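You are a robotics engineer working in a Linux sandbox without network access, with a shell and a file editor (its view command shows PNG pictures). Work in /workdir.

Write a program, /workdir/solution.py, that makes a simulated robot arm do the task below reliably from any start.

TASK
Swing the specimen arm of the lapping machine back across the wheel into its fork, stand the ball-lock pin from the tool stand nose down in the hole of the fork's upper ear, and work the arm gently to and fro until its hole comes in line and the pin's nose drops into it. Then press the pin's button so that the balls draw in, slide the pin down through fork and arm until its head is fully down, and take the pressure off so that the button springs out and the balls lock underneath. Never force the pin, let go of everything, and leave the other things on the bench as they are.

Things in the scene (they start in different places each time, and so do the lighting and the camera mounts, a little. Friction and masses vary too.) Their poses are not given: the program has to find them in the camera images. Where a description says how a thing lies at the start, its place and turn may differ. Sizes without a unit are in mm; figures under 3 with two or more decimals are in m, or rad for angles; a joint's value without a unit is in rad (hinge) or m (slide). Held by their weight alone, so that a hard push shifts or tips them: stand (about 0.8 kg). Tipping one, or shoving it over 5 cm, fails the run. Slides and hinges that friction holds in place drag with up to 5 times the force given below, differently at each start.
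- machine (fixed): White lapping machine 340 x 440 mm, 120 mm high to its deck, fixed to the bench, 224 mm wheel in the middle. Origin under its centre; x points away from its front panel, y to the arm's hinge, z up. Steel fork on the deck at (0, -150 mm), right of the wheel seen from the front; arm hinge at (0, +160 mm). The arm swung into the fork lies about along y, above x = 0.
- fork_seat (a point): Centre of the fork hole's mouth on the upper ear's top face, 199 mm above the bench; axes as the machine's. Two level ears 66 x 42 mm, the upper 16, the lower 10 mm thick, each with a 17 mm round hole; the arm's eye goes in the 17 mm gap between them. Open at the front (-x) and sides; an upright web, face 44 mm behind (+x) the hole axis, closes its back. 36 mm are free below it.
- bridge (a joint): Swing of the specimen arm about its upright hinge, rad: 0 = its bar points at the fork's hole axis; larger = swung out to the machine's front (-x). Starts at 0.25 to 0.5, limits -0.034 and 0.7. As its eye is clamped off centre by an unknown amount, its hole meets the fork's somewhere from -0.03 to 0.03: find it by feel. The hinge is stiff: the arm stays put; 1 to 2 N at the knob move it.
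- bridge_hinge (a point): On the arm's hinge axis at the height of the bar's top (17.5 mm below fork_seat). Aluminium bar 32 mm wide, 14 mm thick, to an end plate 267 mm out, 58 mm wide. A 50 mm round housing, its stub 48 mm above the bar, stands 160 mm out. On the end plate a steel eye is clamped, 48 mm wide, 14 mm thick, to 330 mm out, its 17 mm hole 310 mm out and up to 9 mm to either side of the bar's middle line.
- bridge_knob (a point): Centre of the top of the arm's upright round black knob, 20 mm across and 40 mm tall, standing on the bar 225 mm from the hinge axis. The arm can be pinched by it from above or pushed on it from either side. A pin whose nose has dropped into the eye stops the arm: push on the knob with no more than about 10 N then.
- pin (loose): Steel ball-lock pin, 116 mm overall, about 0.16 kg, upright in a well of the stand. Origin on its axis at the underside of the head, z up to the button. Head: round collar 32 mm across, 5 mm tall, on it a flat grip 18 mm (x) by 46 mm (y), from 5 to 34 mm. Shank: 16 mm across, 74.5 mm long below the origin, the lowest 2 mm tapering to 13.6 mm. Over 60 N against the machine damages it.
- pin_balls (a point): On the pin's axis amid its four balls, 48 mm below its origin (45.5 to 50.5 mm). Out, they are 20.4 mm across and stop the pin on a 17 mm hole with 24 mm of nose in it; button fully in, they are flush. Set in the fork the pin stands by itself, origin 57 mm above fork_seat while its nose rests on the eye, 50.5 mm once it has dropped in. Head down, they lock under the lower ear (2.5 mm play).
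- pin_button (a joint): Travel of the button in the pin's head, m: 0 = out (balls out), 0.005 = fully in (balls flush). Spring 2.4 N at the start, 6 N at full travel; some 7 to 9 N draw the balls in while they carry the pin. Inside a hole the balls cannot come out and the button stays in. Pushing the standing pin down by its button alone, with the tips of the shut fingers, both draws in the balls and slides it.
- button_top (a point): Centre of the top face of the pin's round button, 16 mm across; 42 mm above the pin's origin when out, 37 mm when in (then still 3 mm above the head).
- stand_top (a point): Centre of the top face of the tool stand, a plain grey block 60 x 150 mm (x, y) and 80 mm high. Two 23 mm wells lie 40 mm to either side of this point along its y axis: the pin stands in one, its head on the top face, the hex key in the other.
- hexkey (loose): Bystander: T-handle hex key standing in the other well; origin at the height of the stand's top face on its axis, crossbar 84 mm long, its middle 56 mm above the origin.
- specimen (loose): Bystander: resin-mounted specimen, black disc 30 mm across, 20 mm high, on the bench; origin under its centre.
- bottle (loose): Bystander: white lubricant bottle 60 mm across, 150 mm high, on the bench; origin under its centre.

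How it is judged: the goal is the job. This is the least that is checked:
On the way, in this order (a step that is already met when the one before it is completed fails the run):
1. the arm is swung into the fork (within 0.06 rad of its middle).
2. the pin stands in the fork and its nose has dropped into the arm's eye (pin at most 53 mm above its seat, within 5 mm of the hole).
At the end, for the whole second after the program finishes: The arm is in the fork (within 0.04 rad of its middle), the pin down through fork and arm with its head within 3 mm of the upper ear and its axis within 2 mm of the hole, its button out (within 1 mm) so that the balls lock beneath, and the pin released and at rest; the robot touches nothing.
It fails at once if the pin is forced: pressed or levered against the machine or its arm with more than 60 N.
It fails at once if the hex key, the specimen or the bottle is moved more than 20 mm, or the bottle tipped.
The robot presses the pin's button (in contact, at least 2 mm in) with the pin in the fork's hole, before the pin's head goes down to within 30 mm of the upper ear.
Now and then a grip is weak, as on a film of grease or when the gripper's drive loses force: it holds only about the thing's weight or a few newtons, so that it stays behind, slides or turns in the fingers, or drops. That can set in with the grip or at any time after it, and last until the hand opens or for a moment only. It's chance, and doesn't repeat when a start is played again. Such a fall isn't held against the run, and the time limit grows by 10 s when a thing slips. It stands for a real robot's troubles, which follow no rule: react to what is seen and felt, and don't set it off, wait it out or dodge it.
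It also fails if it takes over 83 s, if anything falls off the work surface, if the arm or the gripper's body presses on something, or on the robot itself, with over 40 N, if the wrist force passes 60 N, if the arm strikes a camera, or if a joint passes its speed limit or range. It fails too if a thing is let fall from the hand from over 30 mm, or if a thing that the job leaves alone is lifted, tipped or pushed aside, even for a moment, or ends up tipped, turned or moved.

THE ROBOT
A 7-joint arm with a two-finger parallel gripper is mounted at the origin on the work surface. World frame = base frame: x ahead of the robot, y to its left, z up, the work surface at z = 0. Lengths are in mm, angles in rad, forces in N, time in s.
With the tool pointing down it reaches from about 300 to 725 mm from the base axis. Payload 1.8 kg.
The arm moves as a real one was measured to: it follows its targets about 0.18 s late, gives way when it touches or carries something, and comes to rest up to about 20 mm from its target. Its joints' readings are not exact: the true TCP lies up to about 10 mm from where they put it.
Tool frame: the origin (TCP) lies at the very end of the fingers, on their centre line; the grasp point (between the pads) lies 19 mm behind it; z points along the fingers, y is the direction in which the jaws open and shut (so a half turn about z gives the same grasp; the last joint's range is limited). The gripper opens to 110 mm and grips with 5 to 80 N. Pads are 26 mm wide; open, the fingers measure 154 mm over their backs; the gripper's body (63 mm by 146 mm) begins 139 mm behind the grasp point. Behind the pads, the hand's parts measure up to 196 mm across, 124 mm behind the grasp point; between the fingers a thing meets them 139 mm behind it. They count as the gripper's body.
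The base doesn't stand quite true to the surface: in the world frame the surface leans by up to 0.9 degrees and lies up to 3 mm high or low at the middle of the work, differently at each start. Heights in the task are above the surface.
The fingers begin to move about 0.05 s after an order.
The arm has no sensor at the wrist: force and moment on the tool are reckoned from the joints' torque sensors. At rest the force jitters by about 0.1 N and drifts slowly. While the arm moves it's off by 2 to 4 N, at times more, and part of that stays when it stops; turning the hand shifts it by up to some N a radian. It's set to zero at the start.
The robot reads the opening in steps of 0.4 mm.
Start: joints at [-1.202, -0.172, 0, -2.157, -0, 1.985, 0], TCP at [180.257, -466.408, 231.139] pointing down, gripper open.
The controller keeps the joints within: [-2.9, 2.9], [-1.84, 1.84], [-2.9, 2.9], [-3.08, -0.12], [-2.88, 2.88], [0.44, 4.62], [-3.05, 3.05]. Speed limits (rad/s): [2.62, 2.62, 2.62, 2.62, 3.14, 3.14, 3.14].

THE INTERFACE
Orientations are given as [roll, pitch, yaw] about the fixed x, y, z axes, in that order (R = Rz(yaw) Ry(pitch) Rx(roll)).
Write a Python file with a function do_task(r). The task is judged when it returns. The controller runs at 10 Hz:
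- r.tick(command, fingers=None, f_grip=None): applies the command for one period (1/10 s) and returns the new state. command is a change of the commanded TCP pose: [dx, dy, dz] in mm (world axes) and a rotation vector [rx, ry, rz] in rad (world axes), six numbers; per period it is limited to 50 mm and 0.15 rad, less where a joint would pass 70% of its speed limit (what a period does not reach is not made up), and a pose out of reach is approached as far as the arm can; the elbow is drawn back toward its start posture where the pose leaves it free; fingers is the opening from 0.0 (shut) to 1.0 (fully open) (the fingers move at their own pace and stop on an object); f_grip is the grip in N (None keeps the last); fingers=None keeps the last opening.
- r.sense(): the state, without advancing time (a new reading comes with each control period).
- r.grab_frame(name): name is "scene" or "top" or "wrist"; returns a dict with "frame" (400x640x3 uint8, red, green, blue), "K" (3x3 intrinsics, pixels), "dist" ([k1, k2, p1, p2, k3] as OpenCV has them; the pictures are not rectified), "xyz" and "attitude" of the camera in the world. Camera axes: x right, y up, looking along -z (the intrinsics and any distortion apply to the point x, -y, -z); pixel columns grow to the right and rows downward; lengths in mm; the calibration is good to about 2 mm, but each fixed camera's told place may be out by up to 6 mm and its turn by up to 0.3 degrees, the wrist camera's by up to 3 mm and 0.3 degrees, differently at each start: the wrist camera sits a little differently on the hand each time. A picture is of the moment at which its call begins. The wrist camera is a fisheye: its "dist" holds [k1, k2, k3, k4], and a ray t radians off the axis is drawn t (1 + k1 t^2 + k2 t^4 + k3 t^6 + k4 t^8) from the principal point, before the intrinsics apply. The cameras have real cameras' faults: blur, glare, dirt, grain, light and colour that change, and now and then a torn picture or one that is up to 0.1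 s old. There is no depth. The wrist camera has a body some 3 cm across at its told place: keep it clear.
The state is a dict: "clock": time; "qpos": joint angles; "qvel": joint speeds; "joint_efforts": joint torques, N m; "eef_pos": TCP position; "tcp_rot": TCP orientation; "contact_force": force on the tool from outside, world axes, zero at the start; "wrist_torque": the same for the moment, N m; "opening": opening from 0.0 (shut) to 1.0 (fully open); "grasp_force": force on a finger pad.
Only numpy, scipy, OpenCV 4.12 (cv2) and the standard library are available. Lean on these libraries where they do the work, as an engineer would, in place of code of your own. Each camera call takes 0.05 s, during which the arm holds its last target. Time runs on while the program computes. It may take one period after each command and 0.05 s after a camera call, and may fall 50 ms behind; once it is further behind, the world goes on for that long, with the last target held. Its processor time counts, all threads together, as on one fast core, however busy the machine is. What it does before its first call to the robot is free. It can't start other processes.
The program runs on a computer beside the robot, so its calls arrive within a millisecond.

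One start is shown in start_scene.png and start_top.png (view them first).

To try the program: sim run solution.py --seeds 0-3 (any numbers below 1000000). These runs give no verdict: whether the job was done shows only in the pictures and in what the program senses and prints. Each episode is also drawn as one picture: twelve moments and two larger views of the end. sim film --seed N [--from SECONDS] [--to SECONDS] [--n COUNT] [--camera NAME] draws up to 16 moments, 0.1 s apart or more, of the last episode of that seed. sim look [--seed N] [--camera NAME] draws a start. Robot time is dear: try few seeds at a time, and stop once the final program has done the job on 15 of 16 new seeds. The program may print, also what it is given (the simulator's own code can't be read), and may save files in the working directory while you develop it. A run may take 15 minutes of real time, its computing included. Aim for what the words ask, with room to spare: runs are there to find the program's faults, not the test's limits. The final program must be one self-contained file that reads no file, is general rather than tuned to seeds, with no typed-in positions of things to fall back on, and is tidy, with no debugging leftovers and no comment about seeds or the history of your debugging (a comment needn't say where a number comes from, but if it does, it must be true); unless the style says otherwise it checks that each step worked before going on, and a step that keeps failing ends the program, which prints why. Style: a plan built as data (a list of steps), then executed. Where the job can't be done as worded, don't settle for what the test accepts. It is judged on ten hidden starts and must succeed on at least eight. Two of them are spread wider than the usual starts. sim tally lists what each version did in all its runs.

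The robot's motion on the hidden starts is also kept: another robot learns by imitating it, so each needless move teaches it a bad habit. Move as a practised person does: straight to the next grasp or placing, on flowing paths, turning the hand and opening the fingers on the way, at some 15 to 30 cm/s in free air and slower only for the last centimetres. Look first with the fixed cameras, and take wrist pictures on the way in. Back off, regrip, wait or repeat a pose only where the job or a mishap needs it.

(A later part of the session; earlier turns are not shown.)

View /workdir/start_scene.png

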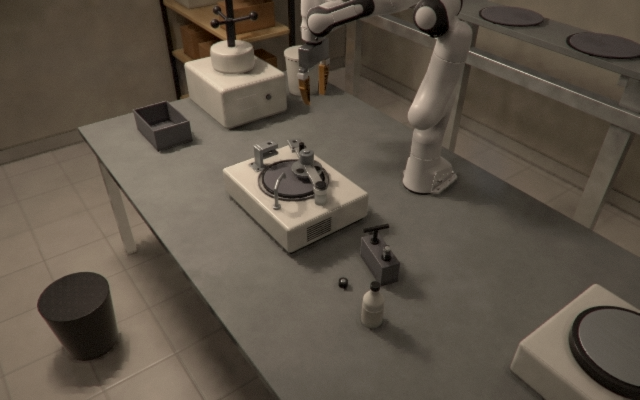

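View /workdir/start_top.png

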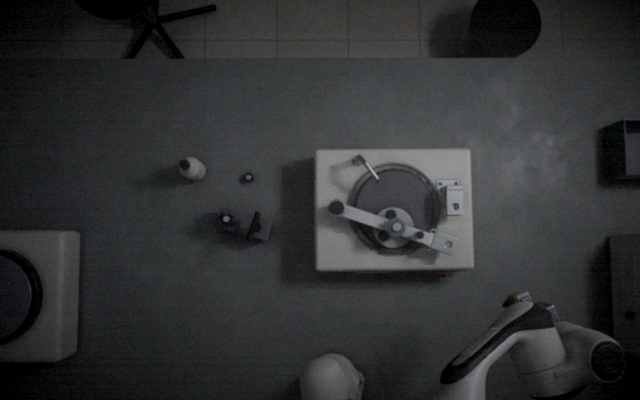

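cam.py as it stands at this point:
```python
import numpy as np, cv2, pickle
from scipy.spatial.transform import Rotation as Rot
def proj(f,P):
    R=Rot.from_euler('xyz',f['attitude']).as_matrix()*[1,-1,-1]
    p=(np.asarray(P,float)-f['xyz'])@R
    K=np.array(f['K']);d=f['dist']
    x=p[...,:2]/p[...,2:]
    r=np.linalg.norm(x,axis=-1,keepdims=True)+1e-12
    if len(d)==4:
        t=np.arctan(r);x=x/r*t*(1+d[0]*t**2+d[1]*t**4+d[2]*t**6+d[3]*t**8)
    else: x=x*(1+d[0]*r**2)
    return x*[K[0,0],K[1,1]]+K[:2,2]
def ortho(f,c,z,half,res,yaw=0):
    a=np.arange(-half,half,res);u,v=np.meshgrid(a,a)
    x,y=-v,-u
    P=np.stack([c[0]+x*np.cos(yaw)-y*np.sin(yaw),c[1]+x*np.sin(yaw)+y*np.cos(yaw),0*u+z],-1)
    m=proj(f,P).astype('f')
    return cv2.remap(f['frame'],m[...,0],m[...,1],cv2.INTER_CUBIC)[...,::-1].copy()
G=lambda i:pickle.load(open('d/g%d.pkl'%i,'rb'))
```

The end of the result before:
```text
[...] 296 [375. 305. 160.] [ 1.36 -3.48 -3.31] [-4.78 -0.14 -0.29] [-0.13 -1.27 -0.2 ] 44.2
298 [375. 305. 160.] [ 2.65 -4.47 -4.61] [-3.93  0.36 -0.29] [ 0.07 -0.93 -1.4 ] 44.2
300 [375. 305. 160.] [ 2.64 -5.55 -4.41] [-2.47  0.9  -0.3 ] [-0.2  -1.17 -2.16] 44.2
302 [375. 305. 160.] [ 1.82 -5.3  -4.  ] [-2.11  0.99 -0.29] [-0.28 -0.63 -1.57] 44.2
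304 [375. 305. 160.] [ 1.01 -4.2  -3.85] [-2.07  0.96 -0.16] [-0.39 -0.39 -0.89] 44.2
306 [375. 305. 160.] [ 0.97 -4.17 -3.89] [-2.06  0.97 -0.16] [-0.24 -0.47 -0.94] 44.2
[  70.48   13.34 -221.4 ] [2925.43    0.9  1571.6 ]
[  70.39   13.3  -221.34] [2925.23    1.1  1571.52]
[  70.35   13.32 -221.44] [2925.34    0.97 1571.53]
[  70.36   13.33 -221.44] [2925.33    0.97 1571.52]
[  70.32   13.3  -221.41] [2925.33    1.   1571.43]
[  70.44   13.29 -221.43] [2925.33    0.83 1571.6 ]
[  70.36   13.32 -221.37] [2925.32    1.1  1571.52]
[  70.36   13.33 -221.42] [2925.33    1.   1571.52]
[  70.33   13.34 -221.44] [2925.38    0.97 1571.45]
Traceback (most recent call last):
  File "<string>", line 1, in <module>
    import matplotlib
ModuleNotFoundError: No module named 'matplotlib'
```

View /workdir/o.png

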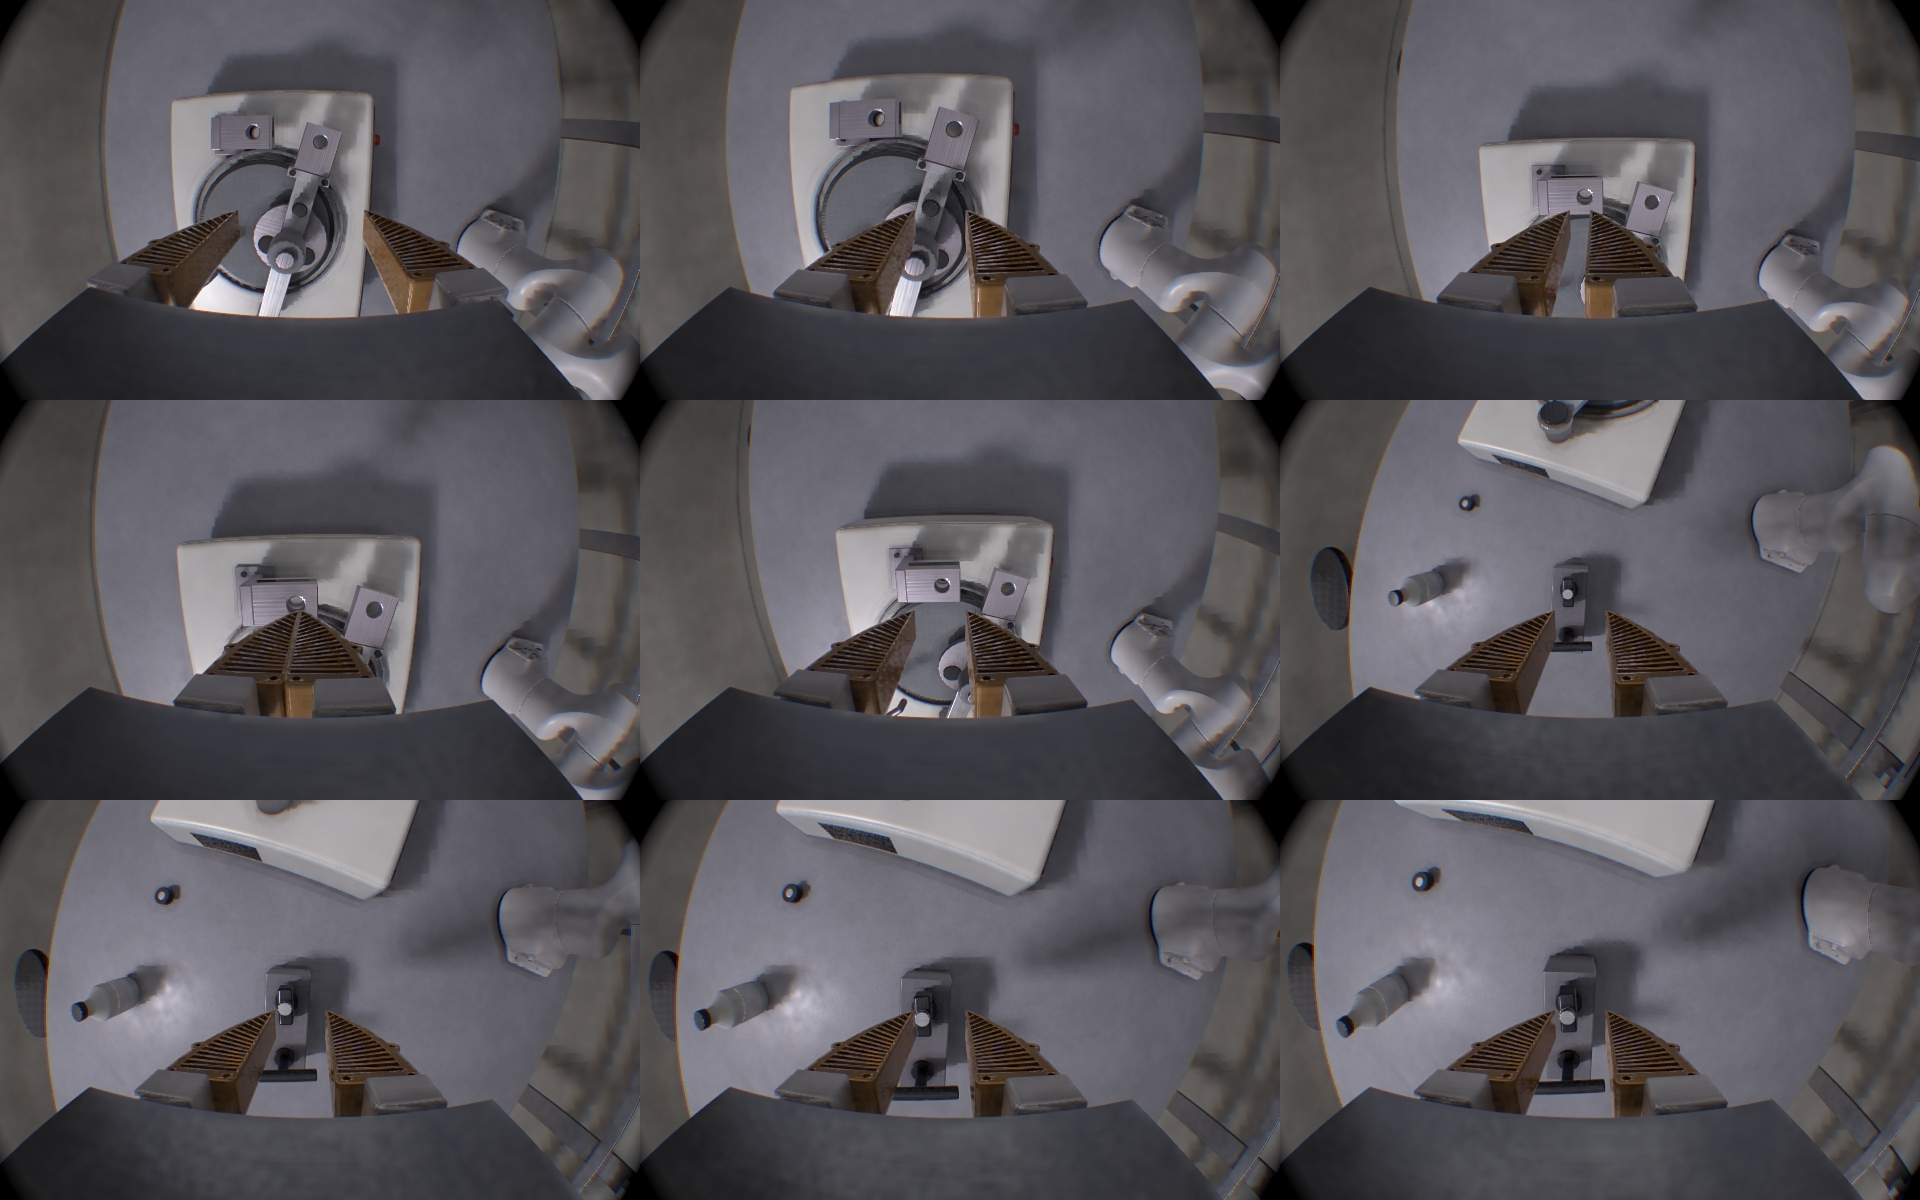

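```bash
cd /workdir; cat >> cam.py <<'E'
DH=[(0,333,0),(0,0,-1),(0,316,1),(82.5,0,1),(-82.5,384,-1),(0,0,1),(88,0,1)]
def fk(q):
    T=np.eye(4);Z=[];O=[]
    for (a,d,al),t in zip(DH,q):
        ca,sa=(1-abs(al)),al;c,s=np.cos(t),np.sin(t)
        T=T@np.array([[c,-s,0,a],[s*ca,c*ca,-sa,-sa*d],[s*sa,c*sa,ca,ca*d],[0,0,0,1]]);Z.append(T[:3,2]);O.append(T[:3,3])
    return T,np.array(Z),np.array(O)
def jac(s):
    T,Z,O=fk(s['qpos']);return np.vstack([np.cross(Z,s['eef_pos']-O).T,Z.T])
np.set_printoptions(precision=2,suppress=True,linewidth=200)
E
python3 - <<'E'
from cam import *
L,F=pickle.load(open('d/ex.pkl','rb'))
for i in (0,100,300):
    s=L[i][2];T,_,_=fk(s['qpos']);print(T[:3,:3].T@(s['eef_pos']-T[:3,3]),Rot.from_matrix(T[:3,:3].T@Rot.from_euler('xyz',s['tcp_rot']).as_matrix()).as_rotvec(),s['qpos'])
A=[];B=[];W=np.array([1,1,1,300,300,300])[:,None]
for i,(p,R,s) in enumerate(L):
    e=np.r_[p-s['eef_pos'],(Rot.from_matrix(R)*Rot.from_euler('xyz',s['tcp_rot']).inv()).as_rotvec()]
    J=jac(s)
    if i<62 and i%2==0 or i%8==0: print(i,np.round(np.linalg.pinv(J)@e*1000,1),np.round(s['qvel']*1000),np.round(s['qpos'][[0,2]]*1000,1))
crop=lambda i,x,y:cv2.resize(F[i][0]['frame'][y:y+150,x:x+160,::-1],None,fx=6,fy=6,interpolation=cv2.INTER_CUBIC)
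o=np.vstack([np.hstack([crop(1,182,85),crop(3,220,130)]),np.hstack([crop(7,210,155),crop(8,210,140)])])
cv2.imwrite('o.png',(255*(o/255)**.7))
E
```

View /workdir/o.png

```text
[ -0.   -0.  348.3] [ 0. -0.  0.] [-1.2  -0.17 -0.   -2.16 -0.    1.99  0.  ]
[ -0.   -0.  348.3] [ 0. -0. -0.] [-0.46 -0.04  0.03 -1.88  0.01  1.84  1.15]
[ -0.    0.  348.3] [-0. -0. -0.] [ 0.58 -0.16 -0.01 -2.36  0.21  2.2   1.68]
0 [ 1.6 -4.   2.4 -3.1  0.5 -0.9  6. ] [-0.  0.  1.  1.  1.  1.  0.] [-1202.    -0.]
2 [ 12.7 -34.   19.9 -26.    4.   -7.9  50.7] [-1. -1. 33.  1.  0. -1.  6.] [-1202.      1.3]
4 [ 24.6 -80.2  37.7 -59.4  12.5 -21.5  97. ] [ 90. -86. 143. -71.   0.  -1. 328.] [-1194.2    19. ]
6 [  29.9 -105.2   46.8  -72.9   22.6  -33.   119.3] [ 163. -247.  226. -143.   65. -111.  517.] [-1168.1    56.7]
8 [  32.6 -103.    54.3  -66.    31.7  -36.3  133.5] [ 206. -315.  268. -146.  110. -152.  628.] [-1130.8   106.3]
10 [ 34.1 -85.5  60.4 -45.1  39.  -39.9 142.3] [ 244. -277.  295.  -89.  135. -161.  708.] [-1085.7   162.7]
12 [ 32.7 -60.9  62.6 -18.6  42.3 -42.5 144. ] [ 270. -187.  299.    1.  137. -150.  750.] [-1034.1   222.4]
14 [ 27.7 -30.1  60.6  16.7  40.  -49.8 138.2] [ 284. -122.  271.    2.  114.  -80.  739.] [-978.6  279.7]
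16 [ 19.9   0.2  53.5  48.5  34.  -54.1 123.7] [269.  -7. 219. 130.  62. -98. 685.] [-923.1  329.3]
18 [ 11.3  24.9  42.3  61.   26.2 -50.   99.9] [240.   3. 143. 149.  18. -86. 559.] [-872.3  365.7]
20 [  3.1  38.1  25.6  57.6  18.1 -41.7  65.6] [218.  70.  37. 137.  -0. -50. 386.] [-826.1  383.9]
22 [ -3.3  28.3   5.   38.9   8.7 -34.7  26.6] [111.  82.  -2.  74.  -1.  -9. 158.] [-791.3  384.9]
24 [ -5.   18.5   0.5  31.1   1.3 -33.2  17. ] [ 136.   45. -137.   12.   -1.    1.   29.] [-767.1  370.6]
26 [ -3.9  16.    4.4  29.8  -3.6 -31.8  20.2] [ 146.   23. -137.    3.  -41.   -0.   32.] [-738.6  342. ]
28 [ -3.6  16.1   4.9  29.5  -4.2 -30.7  20.5] [ 141.   14. -113.    0.  -45.   -1.   43.] [-709.8  317.2]
30 [ -3.4  16.    5.1  23.4  -3.8 -24.1  20.3] [ 93.  11. -78.  -0. -27.   0.  26.] [-677.4  290.7]
32 [ -0.5  10.7   8.9 -13.4  -0.9  10.9  22.3] [114.  46. -78.  -0. -29.  -0.  48.] [-657.4  275.2]
34 [  1.5  -0.4  10.7 -52.3   1.2  57.   21.9] [ 126.   52.  -64. -123.  -21.   56.   61.] [-633.1  261. ]
36 [  0.8  -5.2   8.6 -48.5   0.8  58.6  20.1] [ 125.   38.  -54. -207.  -22.  213.   57.] [-607.9  249.6]
38 [ -1.7  -7.5   4.  -19.9  -1.   32.2  16.8] [ 107.   14.  -71. -100.  -26.   94.   36.] [-584.7  237.3]
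40 [ -2.2  -6.5   3.4 -12.   -1.7  26.4  16.6] [ 91.  -1. -83.   0. -28.   3.  21.] [-565.3  221.3]
42 [ -1.9  -5.3   4.1 -12.1  -2.1  26.5  17.4] [ 81.  -1. -76.  -1. -26.  -0.  22.] [-548.2  205.2]
44 [ -2.   -4.2   4.2 -12.2  -2.2  26.8  17.6] [ 75.   1. -67.  -1. -24.  -1.  22.] [-532.4  191.1]
46 [-3.9  4.7  2.6 -3.1 -4.4 25.6 15.4] [ 51.  -1. -45.   0. -15.  -2.  11.] [-514.9  175.7]
48 [-13.3  55.9  -5.9  58.9 -13.8  10.6   3.4] [ 35.  39. -85.  22. -57.  45.   1.] [-506.   163.6]
50 [-17.4 108.4 -12.9 123.5 -18.5 -10.2 -15. ] [   1.  254. -128.  321.  -89.   -0.    0.] [-503.2  142.1]
52 [-13.8 120.8 -14.4 145.5 -15.9 -37.3 -31.1] [   0.  415. -138.  498.  -73.   -0.  -57.] [-503.2  114.7]
54 [ -8.   91.2  -9.3 124.1 -10.5 -57.6 -28.1] [  -1.  409. -107.  489.  -40.  -84.  -82.] [-503.2   89.4]
56 [ -1.2  34.7  -1.7  59.7  -5.9 -45.5 -17.4] [ -1. 228. -39. 275. -13. -75. -31.] [-503.2   73.9]
58 [  0.1  11.   -0.2  31.5  -5.1 -36.5 -15.4] [  1.  32.   1.  47.   0. -28.  -0.] [-503.2   71.3]
60 [  0.   10.   -0.4  27.9  -5.  -32.9 -15.4] [ 3.  3. -1.  9. -1. -9. -2.] [-502.9   71.3]
64 [ -0.   11.4  -0.4  28.8  -5.  -32.5 -14.7] [ 12.   1. -12.  -2.  -3.   1.   1.] [-496.    64.9]
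72 [  0.3  18.8   0.2  35.8  -5.6 -33.7 -10.7] [ 15.  16. -11.  16.  -1.  -1.  -0.] [-482.7   54.4]
80 [  0.2  17.1   0.2  34.2  -6.1 -33.5  -7.5] [13. 13. -9. 17. -0. -3.  0.] [-471.4   46.1]
88 [ -0.3   7.8  -0.4  23.4  -5.6 -30.8  -9.4] [ 7. -0. -9. -1.  2. -2. -1.] [-464.    38.1]
96 [ -0.5  -3.4  -0.7  10.1  -5.  -26.6 -12.5] [ 3.  0. -7.  1.  1. -1. -2.] [-459.9   31.3]
104 [  0.1  -8.3  -0.1   4.4  -4.7 -24.4 -12.8] [ 5.  0. -4. -2.  1.  1.  1.] [-457.    26.9]
112 [  0.6 -13.4   0.6  -1.7  -4.6 -22.5  -6.2] [ 8.  1.  0.  0. -0. -1. -0.] [-451.2   26.6]
120 [  0.4 -17.9   0.6  -6.9  -4.6 -20.6  -0.4] [ 6.  1.  0.  0.  0. -2. -1.] [-445.2   26.6]
128 [ -0.7 -14.7  -0.6  -3.2  -4.9 -21.1  -4.3] [ 0.  1. -9. -1.  0. -1. -2.] [-443.5   23.2]
136 [ -1.   -9.6  -1.2   2.8  -5.1 -22.  -10.7] [-1. -1. -7.  0. -1.  1.  0.] [-443.5   17.5]
144 [ -0.5  -7.7  -0.8   6.3  -4.7 -23.6 -13.1] [-1.  2.  0. -1. -1.  0.  1.] [-443.5   14.3]
152 [ -0.5  -8.3  -0.8  15.   -4.7 -33.  -13. ] [  1.   1.  -0.  10.  -0. -10.  -0.] [-443.5   14.3]
160 [ -0.5  -8.5  -0.8  13.4  -4.7 -31.5 -13. ] [ -1.   0.  -1.  11.   0. -11.   1.] [-443.5   14.3]
168 [ -0.5  -8.2  -0.8   6.   -4.7 -24.  -13.1] [-0. -0.  0.  1. -0. -0. -1.] [-443.5   14.3]
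176 [ -0.5  -7.7  -0.8  -3.6  -4.7 -13.9 -13.1] [ 1.  1. -1.  1. -0. -0. -0.] [-443.5   14.3]
184 [ -0.5  -7.4  -0.8 -10.6  -4.7  -6.2 -13.1] [-0.  1. -0. -1.  1.  0.  1.] [-443.5   14.3]
192 [ -0.4  -4.4  -0.6 -37.3  -4.8  50.2 -13. ] [   0.   40.   -1. -140.   -1.  169.    1.] [-443.4   14.2]
200 [ -0.4  -8.9  -0.6 -15.4  -4.7  26.3 -12.9] [ 0. -1.  2. -0.  1.  0. -1.] [-443.5   14.2]
208 [ -16.9   43.7  -19.8  112.2   69.4 -108.   -63. ] [ -79.   50.  -83.  364.  250. -435. -203.] [-451.7  -25.1]
216 [ -4.6  14.6  -2.9  31.6  23.5 -34.8 -21.6] [ 2.  5. -0.  4.  1. -1. -1.] [-487.2  -43.2]
224 [  24.3 -100.3   23.5 -112.8    9.5   16.6   23.9] [  13. -116.  165. -145.   -1.    0.    1.] [-487.5  -15.4]
232 [  47.4 -121.1   61.1 -126.5   32.6   56.4   76.3] [ 344. -399.  312. -376.   54.   79.  409.] [-313.6  168.2]
240 [24.7 32.1 62.2 39.3 11.1 16.9 76.4] [341.  24. 229.  32.   2.  60. 420.] [ -8.3 410.8]
248 [-5.1 14.6  2.1 18.3 -2.9 12.7 15.9] [ 169.   46. -162.   18.  -52.    0.   25.] [187.3 441.2]
256 [ -1.5  12.1   6.3 -36.4  -1.5  65.7  17.7] [ 124.   66. -100.  -11.  -34.   85.   35.] [310.6 330.8]
264 [ -1.2  -7.3   2.8 -19.7  -3.4  37.6  18.1] [ 99.  46. -85. -89. -25. 112.  20.] [405.2 262.6]
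272 [ -1.5  -6.    2.7 -15.6  -4.3  33.6  18.6] [ 51.   1. -46.  -1. -11.  -0.   7.] [474.6 197.1]
280 [ -1.3   4.7   3.3 -23.7  -6.1  50.1  20. ] [ 54.  68. -49. -71. -14. 128.  13.] [520.8 155.8]
288 [ -1.3  -5.2   2.5 -13.9  -5.9  32.7  19.7] [ 41.  -0. -38.  -0.  -8.   0.   6.] [557.5 120.9]
296 [ -2.1 -41.4 -29.6 -50.1  84.4  48.  -89.5] [  -1.   -6. -180.  -68.  323.   85. -364.] [580.2  45.6]
304 [  3.3 -29.   -5.6 -30.8  29.8  31.4 -28.3] [ 8. -1. -1. -1. -0.  1. -3.] [584.1 -11.4]
[ WARN:0@0.419] global loadsave.cpp:1063 imwrite_ Unsupported depth image for selected encoder is fallbacked to CV_8U.
```

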